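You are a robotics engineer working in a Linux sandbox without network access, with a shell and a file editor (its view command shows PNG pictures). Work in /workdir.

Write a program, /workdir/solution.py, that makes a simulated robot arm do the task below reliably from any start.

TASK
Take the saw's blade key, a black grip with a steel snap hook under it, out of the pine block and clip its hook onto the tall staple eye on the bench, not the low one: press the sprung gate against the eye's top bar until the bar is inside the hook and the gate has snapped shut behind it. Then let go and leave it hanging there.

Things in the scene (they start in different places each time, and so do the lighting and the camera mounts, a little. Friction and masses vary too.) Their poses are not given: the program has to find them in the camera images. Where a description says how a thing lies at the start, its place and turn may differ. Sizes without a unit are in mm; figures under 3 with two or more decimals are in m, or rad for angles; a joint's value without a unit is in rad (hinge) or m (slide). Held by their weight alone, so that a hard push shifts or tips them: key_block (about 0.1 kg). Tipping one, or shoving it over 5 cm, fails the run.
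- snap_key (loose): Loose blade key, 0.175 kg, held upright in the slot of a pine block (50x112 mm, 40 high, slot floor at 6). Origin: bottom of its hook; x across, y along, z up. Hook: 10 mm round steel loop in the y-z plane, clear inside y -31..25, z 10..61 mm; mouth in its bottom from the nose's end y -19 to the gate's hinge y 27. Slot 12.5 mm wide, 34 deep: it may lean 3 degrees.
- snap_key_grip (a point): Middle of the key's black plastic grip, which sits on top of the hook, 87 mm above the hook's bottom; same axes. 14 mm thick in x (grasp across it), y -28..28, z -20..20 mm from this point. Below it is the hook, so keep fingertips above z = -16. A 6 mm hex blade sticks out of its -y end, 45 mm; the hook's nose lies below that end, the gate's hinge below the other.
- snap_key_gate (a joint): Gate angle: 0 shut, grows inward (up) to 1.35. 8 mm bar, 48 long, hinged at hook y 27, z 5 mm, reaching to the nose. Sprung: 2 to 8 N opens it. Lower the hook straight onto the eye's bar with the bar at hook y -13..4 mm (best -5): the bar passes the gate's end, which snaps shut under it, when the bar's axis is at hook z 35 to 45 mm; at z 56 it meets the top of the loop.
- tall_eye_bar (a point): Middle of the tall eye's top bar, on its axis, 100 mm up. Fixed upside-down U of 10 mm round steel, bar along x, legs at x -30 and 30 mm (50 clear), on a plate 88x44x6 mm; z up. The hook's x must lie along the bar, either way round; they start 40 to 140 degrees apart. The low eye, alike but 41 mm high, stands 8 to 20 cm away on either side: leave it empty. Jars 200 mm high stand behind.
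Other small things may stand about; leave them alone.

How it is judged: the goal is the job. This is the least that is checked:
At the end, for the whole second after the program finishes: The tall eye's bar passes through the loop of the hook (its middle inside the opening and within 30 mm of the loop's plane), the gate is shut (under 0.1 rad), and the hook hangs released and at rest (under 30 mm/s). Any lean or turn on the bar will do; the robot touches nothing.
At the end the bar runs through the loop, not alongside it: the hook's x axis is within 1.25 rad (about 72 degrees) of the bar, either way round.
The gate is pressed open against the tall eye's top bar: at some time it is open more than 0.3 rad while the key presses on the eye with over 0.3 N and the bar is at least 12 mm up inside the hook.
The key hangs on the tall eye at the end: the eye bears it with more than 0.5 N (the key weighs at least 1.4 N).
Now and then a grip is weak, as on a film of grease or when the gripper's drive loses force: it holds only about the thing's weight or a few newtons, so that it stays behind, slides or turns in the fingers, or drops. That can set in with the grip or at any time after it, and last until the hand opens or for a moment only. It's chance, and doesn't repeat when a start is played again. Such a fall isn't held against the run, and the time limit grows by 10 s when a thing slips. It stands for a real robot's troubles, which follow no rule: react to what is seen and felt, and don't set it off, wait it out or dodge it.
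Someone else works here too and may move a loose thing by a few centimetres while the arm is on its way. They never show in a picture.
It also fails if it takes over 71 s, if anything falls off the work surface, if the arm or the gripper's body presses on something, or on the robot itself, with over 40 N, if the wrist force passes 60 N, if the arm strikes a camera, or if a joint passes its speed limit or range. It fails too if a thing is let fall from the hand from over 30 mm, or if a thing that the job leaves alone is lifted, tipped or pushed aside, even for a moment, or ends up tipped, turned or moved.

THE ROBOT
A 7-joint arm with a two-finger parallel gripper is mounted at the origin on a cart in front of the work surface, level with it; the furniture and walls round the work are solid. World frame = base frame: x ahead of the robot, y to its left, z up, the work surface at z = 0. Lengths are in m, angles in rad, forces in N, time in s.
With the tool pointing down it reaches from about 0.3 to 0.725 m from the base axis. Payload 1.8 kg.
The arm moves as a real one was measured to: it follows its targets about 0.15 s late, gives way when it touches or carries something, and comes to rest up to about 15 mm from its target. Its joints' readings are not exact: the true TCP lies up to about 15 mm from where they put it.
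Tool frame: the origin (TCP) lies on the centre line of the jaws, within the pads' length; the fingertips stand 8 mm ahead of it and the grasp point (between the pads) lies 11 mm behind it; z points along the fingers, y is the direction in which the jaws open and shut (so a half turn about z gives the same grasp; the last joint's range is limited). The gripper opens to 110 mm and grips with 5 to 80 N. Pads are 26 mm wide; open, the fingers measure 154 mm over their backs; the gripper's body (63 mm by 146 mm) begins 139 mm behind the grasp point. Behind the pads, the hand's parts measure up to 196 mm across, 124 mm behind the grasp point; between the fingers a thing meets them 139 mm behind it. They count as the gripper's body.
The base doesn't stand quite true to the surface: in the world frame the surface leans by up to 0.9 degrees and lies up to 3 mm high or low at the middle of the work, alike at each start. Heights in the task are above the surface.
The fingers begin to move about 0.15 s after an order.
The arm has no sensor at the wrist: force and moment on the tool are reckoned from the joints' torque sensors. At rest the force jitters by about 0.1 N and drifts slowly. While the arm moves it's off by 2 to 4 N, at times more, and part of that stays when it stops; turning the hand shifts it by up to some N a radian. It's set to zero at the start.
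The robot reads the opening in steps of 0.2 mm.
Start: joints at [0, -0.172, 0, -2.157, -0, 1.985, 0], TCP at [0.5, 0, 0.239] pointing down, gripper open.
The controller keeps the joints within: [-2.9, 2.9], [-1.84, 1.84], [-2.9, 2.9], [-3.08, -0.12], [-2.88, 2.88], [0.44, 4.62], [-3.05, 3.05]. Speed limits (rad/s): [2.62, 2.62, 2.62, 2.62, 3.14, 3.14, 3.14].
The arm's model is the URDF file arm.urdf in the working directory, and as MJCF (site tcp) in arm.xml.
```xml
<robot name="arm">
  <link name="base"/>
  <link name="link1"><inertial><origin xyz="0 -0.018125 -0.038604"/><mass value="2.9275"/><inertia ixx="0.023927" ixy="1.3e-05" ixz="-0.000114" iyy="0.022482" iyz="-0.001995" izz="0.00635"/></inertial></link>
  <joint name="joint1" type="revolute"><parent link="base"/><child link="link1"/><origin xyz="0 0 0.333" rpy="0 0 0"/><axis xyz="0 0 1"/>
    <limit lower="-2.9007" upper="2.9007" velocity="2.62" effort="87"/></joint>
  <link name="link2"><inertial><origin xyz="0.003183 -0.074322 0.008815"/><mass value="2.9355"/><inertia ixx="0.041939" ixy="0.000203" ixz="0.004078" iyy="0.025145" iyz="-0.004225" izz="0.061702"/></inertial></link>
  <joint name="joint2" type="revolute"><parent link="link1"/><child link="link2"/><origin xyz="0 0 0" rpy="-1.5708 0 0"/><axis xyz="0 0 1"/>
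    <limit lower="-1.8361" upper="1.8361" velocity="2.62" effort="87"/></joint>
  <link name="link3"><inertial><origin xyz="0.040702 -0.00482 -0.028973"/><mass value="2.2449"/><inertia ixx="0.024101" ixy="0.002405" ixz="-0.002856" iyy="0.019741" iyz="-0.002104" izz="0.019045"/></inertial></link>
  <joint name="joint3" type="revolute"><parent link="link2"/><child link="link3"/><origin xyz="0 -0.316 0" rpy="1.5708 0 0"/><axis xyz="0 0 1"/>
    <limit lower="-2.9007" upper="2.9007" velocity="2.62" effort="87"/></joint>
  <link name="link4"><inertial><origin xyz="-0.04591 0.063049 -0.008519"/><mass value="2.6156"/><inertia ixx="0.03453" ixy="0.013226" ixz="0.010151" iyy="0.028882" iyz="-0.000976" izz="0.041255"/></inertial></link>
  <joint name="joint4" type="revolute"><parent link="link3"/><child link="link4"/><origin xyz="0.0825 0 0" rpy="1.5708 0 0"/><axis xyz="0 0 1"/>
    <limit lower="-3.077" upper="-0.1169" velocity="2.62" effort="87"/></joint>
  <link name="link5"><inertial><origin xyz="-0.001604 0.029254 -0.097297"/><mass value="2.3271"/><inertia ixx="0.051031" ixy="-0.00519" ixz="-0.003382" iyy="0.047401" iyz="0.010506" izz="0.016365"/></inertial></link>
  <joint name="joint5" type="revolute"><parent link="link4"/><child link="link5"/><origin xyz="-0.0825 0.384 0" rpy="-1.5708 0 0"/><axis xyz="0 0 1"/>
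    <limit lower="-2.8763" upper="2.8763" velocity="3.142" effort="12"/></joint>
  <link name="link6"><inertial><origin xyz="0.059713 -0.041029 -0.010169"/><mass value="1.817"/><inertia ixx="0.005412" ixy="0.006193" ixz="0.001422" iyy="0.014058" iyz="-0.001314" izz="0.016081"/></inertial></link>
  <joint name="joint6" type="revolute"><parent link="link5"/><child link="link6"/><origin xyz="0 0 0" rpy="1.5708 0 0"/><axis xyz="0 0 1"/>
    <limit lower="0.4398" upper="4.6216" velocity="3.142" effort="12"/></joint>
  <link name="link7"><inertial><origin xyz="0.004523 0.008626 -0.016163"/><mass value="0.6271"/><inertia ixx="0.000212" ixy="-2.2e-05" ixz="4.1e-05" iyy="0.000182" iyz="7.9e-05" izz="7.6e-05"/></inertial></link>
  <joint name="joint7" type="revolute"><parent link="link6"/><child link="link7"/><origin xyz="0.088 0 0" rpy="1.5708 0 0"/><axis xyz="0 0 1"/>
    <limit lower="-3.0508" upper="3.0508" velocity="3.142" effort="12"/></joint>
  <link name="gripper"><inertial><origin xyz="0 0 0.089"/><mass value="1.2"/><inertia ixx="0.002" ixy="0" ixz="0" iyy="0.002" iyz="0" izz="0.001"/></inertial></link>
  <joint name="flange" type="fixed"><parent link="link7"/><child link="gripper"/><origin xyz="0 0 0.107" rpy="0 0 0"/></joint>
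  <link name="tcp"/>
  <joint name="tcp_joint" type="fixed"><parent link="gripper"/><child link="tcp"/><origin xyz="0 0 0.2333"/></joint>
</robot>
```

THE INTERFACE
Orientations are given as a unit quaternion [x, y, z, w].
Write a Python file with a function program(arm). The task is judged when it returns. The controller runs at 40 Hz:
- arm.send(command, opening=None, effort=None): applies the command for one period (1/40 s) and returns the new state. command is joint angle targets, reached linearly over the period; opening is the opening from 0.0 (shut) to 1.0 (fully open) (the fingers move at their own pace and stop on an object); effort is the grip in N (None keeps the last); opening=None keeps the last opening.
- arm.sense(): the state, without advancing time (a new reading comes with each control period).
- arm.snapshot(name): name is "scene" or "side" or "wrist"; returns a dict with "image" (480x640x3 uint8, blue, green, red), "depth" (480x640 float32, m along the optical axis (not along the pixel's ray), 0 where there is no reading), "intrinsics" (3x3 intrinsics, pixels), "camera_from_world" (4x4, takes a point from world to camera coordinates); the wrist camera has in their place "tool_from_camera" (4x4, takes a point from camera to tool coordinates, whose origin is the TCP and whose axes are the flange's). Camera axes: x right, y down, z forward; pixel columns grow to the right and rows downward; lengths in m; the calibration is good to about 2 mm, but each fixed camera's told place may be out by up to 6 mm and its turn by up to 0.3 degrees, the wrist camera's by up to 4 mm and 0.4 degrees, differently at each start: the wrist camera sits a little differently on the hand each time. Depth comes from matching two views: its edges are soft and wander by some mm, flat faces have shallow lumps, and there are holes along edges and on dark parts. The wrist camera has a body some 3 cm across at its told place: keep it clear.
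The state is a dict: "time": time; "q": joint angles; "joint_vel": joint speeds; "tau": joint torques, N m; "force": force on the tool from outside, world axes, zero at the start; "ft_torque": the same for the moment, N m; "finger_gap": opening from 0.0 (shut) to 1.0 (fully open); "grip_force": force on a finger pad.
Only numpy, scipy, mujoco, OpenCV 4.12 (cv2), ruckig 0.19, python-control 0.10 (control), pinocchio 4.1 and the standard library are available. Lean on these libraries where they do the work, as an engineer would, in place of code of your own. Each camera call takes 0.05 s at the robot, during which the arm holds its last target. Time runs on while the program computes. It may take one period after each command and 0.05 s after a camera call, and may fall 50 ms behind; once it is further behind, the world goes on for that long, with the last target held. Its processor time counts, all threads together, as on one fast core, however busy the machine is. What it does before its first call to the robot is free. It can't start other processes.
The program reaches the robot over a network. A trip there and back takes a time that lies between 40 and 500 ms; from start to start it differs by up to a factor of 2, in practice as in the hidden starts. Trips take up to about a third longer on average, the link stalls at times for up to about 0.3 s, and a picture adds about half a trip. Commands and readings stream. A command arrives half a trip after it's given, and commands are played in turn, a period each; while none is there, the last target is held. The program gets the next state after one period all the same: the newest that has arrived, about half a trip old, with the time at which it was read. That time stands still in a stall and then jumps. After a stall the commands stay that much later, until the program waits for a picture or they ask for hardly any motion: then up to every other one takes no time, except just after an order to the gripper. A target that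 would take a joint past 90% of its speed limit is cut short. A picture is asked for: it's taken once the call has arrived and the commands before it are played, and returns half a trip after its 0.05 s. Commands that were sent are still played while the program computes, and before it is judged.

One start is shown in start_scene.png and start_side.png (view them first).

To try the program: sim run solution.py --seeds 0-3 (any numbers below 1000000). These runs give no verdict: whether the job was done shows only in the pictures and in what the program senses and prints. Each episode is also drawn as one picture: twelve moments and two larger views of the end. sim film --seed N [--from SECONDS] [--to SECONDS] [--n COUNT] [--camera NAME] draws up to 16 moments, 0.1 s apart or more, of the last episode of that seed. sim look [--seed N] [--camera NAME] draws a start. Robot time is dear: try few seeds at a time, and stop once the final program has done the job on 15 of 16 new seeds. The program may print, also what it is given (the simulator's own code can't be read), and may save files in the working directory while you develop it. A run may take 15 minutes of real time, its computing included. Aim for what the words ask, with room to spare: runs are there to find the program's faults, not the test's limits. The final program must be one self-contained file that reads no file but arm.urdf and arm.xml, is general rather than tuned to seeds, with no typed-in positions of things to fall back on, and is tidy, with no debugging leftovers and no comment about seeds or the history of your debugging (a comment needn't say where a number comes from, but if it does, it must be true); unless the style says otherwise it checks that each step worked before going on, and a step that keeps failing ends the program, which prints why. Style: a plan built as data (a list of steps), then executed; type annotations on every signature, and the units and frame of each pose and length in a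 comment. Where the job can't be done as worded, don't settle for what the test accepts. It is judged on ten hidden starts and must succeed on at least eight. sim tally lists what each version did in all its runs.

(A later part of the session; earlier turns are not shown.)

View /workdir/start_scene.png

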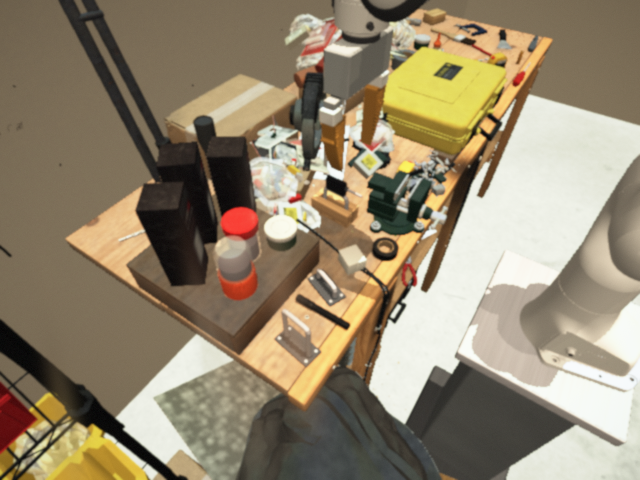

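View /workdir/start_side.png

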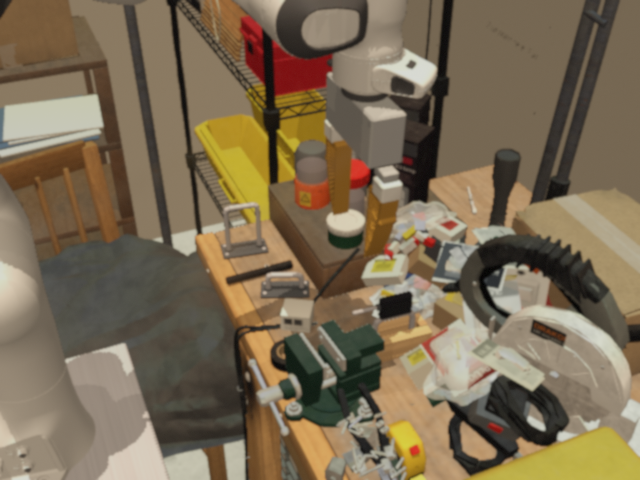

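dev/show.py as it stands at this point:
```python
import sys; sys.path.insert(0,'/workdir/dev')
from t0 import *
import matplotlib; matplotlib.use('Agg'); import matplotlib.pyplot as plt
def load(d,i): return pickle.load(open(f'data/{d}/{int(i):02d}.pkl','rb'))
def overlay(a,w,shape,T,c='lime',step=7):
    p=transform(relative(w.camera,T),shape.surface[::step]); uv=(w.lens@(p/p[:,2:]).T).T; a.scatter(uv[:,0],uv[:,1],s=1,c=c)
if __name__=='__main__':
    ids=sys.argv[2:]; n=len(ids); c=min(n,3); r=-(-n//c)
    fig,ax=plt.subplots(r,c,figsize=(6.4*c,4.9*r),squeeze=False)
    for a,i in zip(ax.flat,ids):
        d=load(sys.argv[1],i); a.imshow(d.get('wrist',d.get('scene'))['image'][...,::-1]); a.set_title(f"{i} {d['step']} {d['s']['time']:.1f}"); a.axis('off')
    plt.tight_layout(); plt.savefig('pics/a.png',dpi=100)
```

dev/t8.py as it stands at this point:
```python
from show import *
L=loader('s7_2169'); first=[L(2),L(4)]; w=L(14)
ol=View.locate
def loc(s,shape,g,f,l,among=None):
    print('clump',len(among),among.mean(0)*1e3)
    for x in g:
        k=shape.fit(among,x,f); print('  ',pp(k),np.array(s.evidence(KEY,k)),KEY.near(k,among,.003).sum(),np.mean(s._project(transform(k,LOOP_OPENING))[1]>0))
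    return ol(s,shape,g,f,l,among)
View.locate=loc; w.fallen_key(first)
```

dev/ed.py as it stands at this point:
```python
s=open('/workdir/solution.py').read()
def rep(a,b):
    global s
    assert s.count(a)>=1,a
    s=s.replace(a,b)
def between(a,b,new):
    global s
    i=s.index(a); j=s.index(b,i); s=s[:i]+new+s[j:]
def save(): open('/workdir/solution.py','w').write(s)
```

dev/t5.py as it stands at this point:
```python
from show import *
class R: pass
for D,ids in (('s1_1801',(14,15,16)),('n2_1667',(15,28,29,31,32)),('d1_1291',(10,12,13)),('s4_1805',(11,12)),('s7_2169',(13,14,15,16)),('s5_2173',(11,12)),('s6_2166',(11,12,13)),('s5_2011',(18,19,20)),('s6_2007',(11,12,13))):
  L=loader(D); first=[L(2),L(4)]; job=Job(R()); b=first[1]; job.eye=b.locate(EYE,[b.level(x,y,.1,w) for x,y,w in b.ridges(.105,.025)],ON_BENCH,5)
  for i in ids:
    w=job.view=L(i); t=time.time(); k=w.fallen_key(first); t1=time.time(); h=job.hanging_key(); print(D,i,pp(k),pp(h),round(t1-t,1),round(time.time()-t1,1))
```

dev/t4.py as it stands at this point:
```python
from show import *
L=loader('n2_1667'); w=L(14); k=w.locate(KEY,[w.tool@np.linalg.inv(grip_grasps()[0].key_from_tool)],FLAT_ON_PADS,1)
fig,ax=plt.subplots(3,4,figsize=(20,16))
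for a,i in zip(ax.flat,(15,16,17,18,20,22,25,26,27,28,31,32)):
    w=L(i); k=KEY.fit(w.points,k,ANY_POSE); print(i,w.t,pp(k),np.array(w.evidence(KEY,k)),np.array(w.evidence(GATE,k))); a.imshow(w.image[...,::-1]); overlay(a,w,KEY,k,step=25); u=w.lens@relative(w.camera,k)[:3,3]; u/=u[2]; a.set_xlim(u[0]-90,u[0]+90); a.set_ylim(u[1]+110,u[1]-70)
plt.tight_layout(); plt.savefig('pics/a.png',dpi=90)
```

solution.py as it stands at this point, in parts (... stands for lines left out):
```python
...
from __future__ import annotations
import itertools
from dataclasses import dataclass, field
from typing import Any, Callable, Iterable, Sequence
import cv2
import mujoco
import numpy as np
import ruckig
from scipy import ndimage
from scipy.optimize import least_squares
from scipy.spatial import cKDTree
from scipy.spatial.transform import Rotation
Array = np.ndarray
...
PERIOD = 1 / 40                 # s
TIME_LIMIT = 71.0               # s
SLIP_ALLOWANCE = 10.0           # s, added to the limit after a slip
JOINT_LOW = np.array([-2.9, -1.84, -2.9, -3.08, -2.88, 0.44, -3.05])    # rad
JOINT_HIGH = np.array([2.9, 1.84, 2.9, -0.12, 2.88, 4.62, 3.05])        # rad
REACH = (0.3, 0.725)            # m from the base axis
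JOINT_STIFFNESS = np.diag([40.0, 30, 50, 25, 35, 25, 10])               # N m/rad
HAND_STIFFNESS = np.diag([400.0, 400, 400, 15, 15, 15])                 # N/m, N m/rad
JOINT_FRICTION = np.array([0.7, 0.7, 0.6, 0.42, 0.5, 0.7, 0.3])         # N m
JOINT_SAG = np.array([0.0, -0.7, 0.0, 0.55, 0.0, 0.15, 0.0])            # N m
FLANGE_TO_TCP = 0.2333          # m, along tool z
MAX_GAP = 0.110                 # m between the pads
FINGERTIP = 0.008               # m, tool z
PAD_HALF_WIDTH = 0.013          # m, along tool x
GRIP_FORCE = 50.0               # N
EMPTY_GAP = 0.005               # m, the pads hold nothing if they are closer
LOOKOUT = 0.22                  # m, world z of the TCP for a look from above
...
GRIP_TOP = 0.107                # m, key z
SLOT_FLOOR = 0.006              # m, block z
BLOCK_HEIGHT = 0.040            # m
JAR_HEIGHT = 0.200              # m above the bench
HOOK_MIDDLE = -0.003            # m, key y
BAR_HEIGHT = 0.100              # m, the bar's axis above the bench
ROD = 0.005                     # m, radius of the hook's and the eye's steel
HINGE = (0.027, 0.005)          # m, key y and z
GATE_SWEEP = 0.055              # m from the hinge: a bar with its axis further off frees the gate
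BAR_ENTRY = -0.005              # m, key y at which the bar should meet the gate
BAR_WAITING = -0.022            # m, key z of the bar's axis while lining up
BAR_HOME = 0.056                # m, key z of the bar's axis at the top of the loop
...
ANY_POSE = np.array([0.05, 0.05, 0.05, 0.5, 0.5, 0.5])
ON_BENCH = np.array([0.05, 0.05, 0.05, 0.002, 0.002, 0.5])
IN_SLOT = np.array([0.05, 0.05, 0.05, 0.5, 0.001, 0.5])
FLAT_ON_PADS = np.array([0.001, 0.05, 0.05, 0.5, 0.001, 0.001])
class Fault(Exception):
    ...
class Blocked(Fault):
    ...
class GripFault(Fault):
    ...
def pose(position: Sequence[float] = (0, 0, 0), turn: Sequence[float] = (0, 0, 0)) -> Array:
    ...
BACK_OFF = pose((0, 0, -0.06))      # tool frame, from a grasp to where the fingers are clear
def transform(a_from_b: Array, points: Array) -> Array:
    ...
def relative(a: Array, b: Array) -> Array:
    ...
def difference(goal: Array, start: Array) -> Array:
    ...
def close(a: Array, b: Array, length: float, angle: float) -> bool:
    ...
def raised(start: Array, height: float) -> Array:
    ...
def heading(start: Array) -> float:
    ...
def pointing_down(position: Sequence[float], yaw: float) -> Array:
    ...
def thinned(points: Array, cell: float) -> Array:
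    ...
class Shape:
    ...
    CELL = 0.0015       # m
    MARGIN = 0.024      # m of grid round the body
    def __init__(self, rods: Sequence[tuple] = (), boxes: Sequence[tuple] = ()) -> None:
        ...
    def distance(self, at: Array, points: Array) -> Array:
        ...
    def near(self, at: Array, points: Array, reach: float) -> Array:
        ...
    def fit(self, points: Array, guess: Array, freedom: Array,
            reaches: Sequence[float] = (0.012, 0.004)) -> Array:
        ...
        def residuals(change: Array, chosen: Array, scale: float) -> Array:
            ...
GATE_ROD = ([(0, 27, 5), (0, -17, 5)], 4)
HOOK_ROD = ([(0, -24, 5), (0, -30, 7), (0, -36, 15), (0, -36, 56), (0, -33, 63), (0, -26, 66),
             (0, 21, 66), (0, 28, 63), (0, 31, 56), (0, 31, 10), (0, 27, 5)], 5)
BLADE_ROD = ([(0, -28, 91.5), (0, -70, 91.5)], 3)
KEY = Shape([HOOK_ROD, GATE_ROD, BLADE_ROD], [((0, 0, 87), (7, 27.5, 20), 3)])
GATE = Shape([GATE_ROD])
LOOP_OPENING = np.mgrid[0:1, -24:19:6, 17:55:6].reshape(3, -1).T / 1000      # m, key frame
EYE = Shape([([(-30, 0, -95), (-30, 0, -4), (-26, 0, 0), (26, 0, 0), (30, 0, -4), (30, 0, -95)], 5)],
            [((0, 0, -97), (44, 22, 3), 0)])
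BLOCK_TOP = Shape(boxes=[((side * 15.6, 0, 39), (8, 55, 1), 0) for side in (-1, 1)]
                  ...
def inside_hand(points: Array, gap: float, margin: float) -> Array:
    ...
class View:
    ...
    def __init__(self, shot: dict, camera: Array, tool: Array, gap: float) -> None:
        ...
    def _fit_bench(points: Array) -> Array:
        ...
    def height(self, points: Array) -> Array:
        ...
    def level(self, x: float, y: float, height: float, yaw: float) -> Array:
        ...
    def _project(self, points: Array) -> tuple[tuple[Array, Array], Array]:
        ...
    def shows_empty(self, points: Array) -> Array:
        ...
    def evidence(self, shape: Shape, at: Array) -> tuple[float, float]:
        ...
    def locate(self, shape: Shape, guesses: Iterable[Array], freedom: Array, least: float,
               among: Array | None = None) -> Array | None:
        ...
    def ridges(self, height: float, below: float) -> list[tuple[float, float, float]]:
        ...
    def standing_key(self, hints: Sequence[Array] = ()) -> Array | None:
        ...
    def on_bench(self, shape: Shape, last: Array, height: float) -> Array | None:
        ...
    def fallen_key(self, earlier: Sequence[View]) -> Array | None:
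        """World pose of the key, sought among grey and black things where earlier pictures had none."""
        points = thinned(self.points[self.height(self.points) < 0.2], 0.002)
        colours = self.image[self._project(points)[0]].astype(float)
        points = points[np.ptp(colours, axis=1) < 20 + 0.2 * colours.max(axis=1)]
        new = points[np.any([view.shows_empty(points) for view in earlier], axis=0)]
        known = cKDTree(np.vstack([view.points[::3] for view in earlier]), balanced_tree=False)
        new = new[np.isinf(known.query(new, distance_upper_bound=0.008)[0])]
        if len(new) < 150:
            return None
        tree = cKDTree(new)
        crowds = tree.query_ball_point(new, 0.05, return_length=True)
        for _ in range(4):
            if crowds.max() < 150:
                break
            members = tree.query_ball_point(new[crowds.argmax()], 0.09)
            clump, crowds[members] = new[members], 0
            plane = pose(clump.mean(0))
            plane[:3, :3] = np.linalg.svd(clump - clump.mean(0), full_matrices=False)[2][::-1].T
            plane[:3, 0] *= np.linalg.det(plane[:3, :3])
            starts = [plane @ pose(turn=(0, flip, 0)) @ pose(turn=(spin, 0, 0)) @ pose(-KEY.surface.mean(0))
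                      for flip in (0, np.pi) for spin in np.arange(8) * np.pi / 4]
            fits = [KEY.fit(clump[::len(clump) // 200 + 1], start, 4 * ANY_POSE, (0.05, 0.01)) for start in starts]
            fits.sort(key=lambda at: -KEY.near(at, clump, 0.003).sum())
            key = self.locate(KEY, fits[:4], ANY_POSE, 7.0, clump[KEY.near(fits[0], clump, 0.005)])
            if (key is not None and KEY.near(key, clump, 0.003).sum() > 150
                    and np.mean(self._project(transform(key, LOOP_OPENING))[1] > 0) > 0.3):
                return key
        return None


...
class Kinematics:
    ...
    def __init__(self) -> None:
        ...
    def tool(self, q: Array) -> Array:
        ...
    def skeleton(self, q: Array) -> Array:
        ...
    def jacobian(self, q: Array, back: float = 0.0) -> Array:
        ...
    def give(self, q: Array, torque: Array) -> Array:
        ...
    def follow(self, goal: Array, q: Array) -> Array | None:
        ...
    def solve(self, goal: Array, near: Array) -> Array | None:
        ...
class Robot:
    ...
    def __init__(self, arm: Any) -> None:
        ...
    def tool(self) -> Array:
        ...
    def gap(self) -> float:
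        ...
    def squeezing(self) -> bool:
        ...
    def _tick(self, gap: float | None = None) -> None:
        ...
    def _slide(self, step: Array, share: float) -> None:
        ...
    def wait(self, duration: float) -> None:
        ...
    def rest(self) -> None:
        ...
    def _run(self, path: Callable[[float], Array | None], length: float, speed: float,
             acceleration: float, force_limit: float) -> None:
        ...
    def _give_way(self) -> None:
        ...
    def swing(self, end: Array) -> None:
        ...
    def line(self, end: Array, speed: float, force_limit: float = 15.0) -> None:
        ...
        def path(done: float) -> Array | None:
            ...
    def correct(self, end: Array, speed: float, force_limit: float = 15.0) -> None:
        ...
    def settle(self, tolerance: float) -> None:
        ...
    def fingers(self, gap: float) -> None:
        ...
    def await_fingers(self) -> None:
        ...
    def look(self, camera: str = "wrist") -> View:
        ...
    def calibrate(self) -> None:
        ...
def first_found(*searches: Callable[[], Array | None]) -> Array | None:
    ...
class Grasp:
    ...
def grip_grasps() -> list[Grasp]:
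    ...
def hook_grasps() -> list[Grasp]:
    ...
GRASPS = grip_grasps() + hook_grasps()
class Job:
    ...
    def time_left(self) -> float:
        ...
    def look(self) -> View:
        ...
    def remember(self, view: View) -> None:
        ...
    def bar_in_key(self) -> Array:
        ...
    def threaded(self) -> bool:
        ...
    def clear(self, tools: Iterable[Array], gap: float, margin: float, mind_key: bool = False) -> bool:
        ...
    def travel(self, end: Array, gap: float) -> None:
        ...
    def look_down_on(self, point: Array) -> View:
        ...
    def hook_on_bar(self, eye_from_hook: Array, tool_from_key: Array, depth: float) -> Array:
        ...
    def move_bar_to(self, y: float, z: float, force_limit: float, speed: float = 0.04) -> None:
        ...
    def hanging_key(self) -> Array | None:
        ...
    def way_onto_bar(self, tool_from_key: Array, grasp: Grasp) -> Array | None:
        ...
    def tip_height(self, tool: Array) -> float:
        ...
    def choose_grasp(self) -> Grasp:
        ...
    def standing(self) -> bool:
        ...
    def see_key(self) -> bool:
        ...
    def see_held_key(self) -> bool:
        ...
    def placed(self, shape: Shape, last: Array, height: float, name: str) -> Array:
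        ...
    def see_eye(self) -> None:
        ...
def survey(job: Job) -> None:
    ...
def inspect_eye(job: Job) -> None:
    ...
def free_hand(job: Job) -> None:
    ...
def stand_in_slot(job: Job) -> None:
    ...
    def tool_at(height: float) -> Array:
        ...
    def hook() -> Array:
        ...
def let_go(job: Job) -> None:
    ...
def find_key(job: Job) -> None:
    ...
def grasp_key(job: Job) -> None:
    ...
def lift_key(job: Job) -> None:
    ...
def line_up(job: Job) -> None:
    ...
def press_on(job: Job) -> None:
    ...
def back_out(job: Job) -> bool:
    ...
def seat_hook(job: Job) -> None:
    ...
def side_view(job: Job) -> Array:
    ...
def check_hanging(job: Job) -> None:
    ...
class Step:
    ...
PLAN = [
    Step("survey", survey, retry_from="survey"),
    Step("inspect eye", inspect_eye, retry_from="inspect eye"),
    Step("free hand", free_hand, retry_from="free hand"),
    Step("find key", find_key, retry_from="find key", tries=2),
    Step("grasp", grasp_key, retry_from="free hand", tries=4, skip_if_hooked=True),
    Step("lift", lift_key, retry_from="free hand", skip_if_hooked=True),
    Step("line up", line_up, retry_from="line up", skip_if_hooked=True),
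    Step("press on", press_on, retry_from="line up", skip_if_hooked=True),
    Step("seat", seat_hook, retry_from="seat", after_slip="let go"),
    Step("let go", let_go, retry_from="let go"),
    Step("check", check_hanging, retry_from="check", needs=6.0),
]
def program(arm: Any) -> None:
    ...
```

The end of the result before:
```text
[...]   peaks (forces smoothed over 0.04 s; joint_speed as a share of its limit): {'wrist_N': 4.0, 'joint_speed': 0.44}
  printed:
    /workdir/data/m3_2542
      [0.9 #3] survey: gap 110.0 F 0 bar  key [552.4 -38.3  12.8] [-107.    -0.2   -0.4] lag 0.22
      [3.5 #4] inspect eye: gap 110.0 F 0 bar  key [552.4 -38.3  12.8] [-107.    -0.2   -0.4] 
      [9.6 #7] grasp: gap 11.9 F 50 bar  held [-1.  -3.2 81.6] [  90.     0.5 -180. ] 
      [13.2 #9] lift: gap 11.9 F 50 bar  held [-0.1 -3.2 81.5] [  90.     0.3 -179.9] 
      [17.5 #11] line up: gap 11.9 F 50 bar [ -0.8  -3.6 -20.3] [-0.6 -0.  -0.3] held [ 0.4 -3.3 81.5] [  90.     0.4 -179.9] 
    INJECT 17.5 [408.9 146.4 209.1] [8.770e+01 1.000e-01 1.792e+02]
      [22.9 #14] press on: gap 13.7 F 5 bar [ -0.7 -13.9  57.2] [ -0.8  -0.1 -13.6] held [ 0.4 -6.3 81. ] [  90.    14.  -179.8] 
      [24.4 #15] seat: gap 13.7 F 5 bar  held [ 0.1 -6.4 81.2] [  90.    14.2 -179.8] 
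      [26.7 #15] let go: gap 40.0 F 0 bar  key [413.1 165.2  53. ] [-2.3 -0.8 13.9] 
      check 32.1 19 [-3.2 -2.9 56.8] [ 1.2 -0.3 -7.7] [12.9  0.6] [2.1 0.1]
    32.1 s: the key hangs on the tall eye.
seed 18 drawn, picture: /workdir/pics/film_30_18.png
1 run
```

```bash
cd /workdir; cat > dev/t8.py <<'E'
from show import *
L=loader('s7_2169'); first=[L(2),L(4)]; w=L(14)
fig,ax=plt.subplots(1,2,figsize=(18,9)); ol=View.locate; n=[0]
def loc(s,shape,g,f,l,among=None):
    k=shape.fit(among,g[0],f); print(pp(k),s.evidence(KEY,k))
    if not n[0]:
        ax[0].imshow(s.image[...,::-1]); overlay(ax[0],s,KEY,k,step=12); ax[0].set_xlim(130,350); ax[0].set_ylim(250,50)
        P=transform(np.linalg.inv(k),s.points)*1e3; P=P[abs(P[:,0])<15]; ax[1].scatter(P[:,1],P[:,2],c=P[:,0],s=6,cmap='turbo'); S=KEY.surface[abs(KEY.surface[:,0])<.0008]*1e3; ax[1].scatter(S[:,1],S[:,2],c='k',s=2); ax[1].set_xlim(-90,70); ax[1].set_ylim(-30,130)
    n[0]+=1
    return ol(s,shape,g,f,l,among)
View.locate=loc; w.fallen_key(first); plt.tight_layout(); plt.savefig('pics/a.png',dpi=90)
E
python dev/t8.py
```

View /workdir/pics/a.png

```text
import 1.7350609302520752
[389.7 213.4  16.7] [-130.9  -85.3  -45.9] (28.19273104039997, 11.329603955417474)
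[434.  163.9  25.7] [  75.9  -83.4 -169.1] (15.984764609606973, 16.082702132384142)
```

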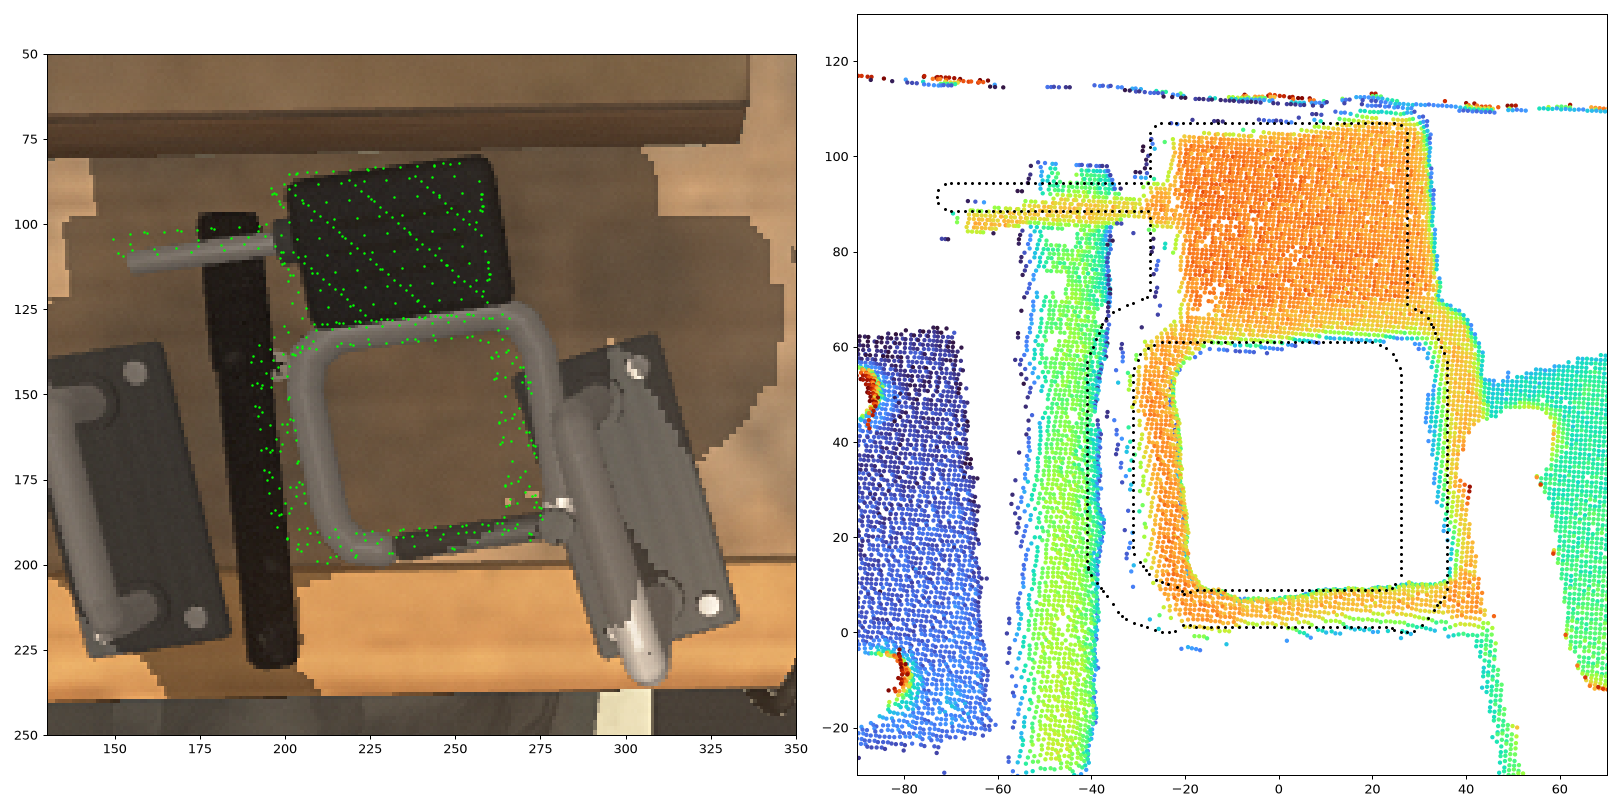

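```bash
cd /workdir/dev; python - <<'E'
from ed import *
rep("            key = self.locate(KEY, fits[:4], ANY_POSE, 7.0, clump[KEY.near(fits[0], clump, 0.005)])\n","""            # A fit can stick one rod's width off, so the best is also tried from beside itself.
            beside = [fits[0] @ pose(side * 2 * ROD * axis) for axis in np.eye(3)[1:] for side in (-1, 1)]
            key = self.locate(KEY, fits[:3] + beside, ANY_POSE, 7.0, clump)
""")
save()
E
cd ..; python dev/t5.py | cut -c1-90; sha1sum solution.py; time sim run solution.py --seeds 100-107
```

```text
import 2.2076380252838135
s1_1801 14 [409.6 176.9  58.1] [-160.4    0.8  -58.6] [409.5 176.7  57.6] [-160.4    0.6  
s1_1801 15 [409.4 176.7  58.2] [-160.3    0.6  -58.7] [409.4 176.8  58.2] [-160.3    0.7  
s1_1801 16 [409.4 177.1  58.3] [-160.5    0.5  -58.8] [409.3 177.2  58.3] [-160.5    0.5  
n2_1667 15 None None 0.7 0.3
n2_1667 28 None None 0.4 0.2
n2_1667 29 None None 0.4 0.2
n2_1667 31 None [434.3 283.2  47.1] [-18.6  -0.8   0.3] 0.6 0.2
n2_1667 32 None None 0.3 0.2
d1_1291 10 [529.7 -72.4  50.6] [-102.3   59.6  -37.6] None 0.4 0.1
d1_1291 12 None None 0.0 0.3
d1_1291 13 None None 0.3 0.2
s4_1805 11 [529.1  69.7  13.9] [  1.5 -57.8 -16.6] None 0.5 0.3
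s4_1805 12 [529.1  69.1  14.1] [  0.9 -58.1 -16.3] None 0.6 0.3
s7_2169 13 [390.9 211.5  15.3] [-135.9  -84.9  -40.2] None 0.4 0.3
s7_2169 14 [390.3 204.3  16.6] [-120.9  -84.9  -52.8] None 0.4 0.3
s7_2169 15 None None 0.4 0.1
s7_2169 16 [389.9 205.2  16.9] [-118.7  -84.8  -55.2] None 0.4 0.2
s5_2173 11 [474.2 171.   14.9] [-83.9  88.4  41.4] None 0.3 0.2
s5_2173 12 [473.9 171.1  14.6] [-91.1  88.3  34.3] None 0.4 0.2
s6_2166 11 None None 0.0 0.3
s6_2166 12 None None 0.0 0.3
s6_2166 13 None None 0.0 0.1
s5_2011 18 [476.  183.7  26.1] [-42.8  62.6  67.4] None 0.3 0.2
s5_2011 19 [466.5 187.7  22.9] [-41.7  63.1  66.5] None 0.4 0.2
s5_2011 20 [466.9 187.8  23.3] [-41.3  63.2  66.8] None 0.4 0.2
s6_2007 11 [541.2  24.2   9.4] [113.4  48.8   3.3] None 0.3 0.3
s6_2007 12 [547.9  26.9   8.9] [-67.9 -49.    1.8] None 0.3 0.2
s6_2007 13 [547.   30.1   9.9] [-68.1 -49.    1.8] None 0.3 0.1
8d15f5732ba3804f0b7158491b5c450dacf9adb6  solution.py
seed 100: ran (33.62 s, 1.77 s of it while the program computed)
  peaks (forces smoothed over 0.04 s; joint_speed as a share of its limit): {'wrist_N': 6.85, 'joint_speed': 0.3}
  printed:
    32.1 s: the key hangs on the tall eye.
seed 101: ran (32.02 s, 1.52 s of it while the program computed)
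  peaks (forces smoothed over 0.04 s; joint_speed as a share of its limit): {'wrist_N': 4.7, 'joint_speed': 0.33}
  printed:
    30.6 s: the key hangs on the tall eye.
seed 102: ran (42.18 s, 3.03 s of it while the program computed)
  peaks (forces smoothed over 0.04 s; joint_speed as a share of its limit): {'wrist_N': 6.35, 'joint_speed': 0.25}
  printed:
    11.3 s, lift: the key slid in the fingers
    40.8 s: the key hangs on the tall eye.
seed 103: ran (30.37 s, 1.66 s of it while the program computed)
  peaks (forces smoothed over 0.04 s; joint_speed as a share of its limit): {'wrist_N': 7.38, 'joint_speed': 0.42}
  printed:
    28.9 s: the key hangs on the tall eye.
seed 104: ran (30.52 s, 1.74 s of it while the program computed)
  peaks (forces smoothed over 0.04 s; joint_speed as a share of its limit): {'wrist_N': 7.5, 'joint_speed': 0.28}
  printed:
    29.0 s: the key hangs on the tall eye.
seed 105: ran (33.9 s, 1.97 s of it while the program computed)
  peaks (forces smoothed over 0.04 s; joint_speed as a share of its limit): {'wrist_N': 5.86, 'joint_speed': 0.22}
  printed:
    32.4 s: the key hangs on the tall eye.
seed 106: ran (33.3 s, 1.55 s of it while the program computed)
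  peaks (forces smoothed over 0.04 s; joint_speed as a share of its limit): {'wrist_N': 5.1, 'joint_speed': 0.34}
  printed:
    31.8 s: the key hangs on the tall eye.
seed 107: ran (32.48 s, 1.53 s of it while the program computed)
  peaks (forces smoothed over 0.04 s; joint_speed as a share of its limit): {'wrist_N': 6.77, 'joint_speed': 0.44}
  printed:
    31.0 s: the key hangs on the tall eye.
seed 100 drawn, picture: /workdir/pics/film_40_100.png
seed 101 drawn, picture: /workdir/pics/film_40_101.png
seed 102 drawn, picture: /workdir/pics/film_40_102.png
seed 103 drawn, picture: /workdir/pics/film_40_103.png
seed 104 drawn, picture: /workdir/pics/film_40_104.png
seed 105 drawn, picture: /workdir/pics/film_40_105.png
seed 106 drawn, picture: /workdir/pics/film_40_106.png
seed 107 drawn, picture: /workdir/pics/film_40_107.png
8 run

real	3m36.348s
user	0m0.029s
sys	0m0.008s
```

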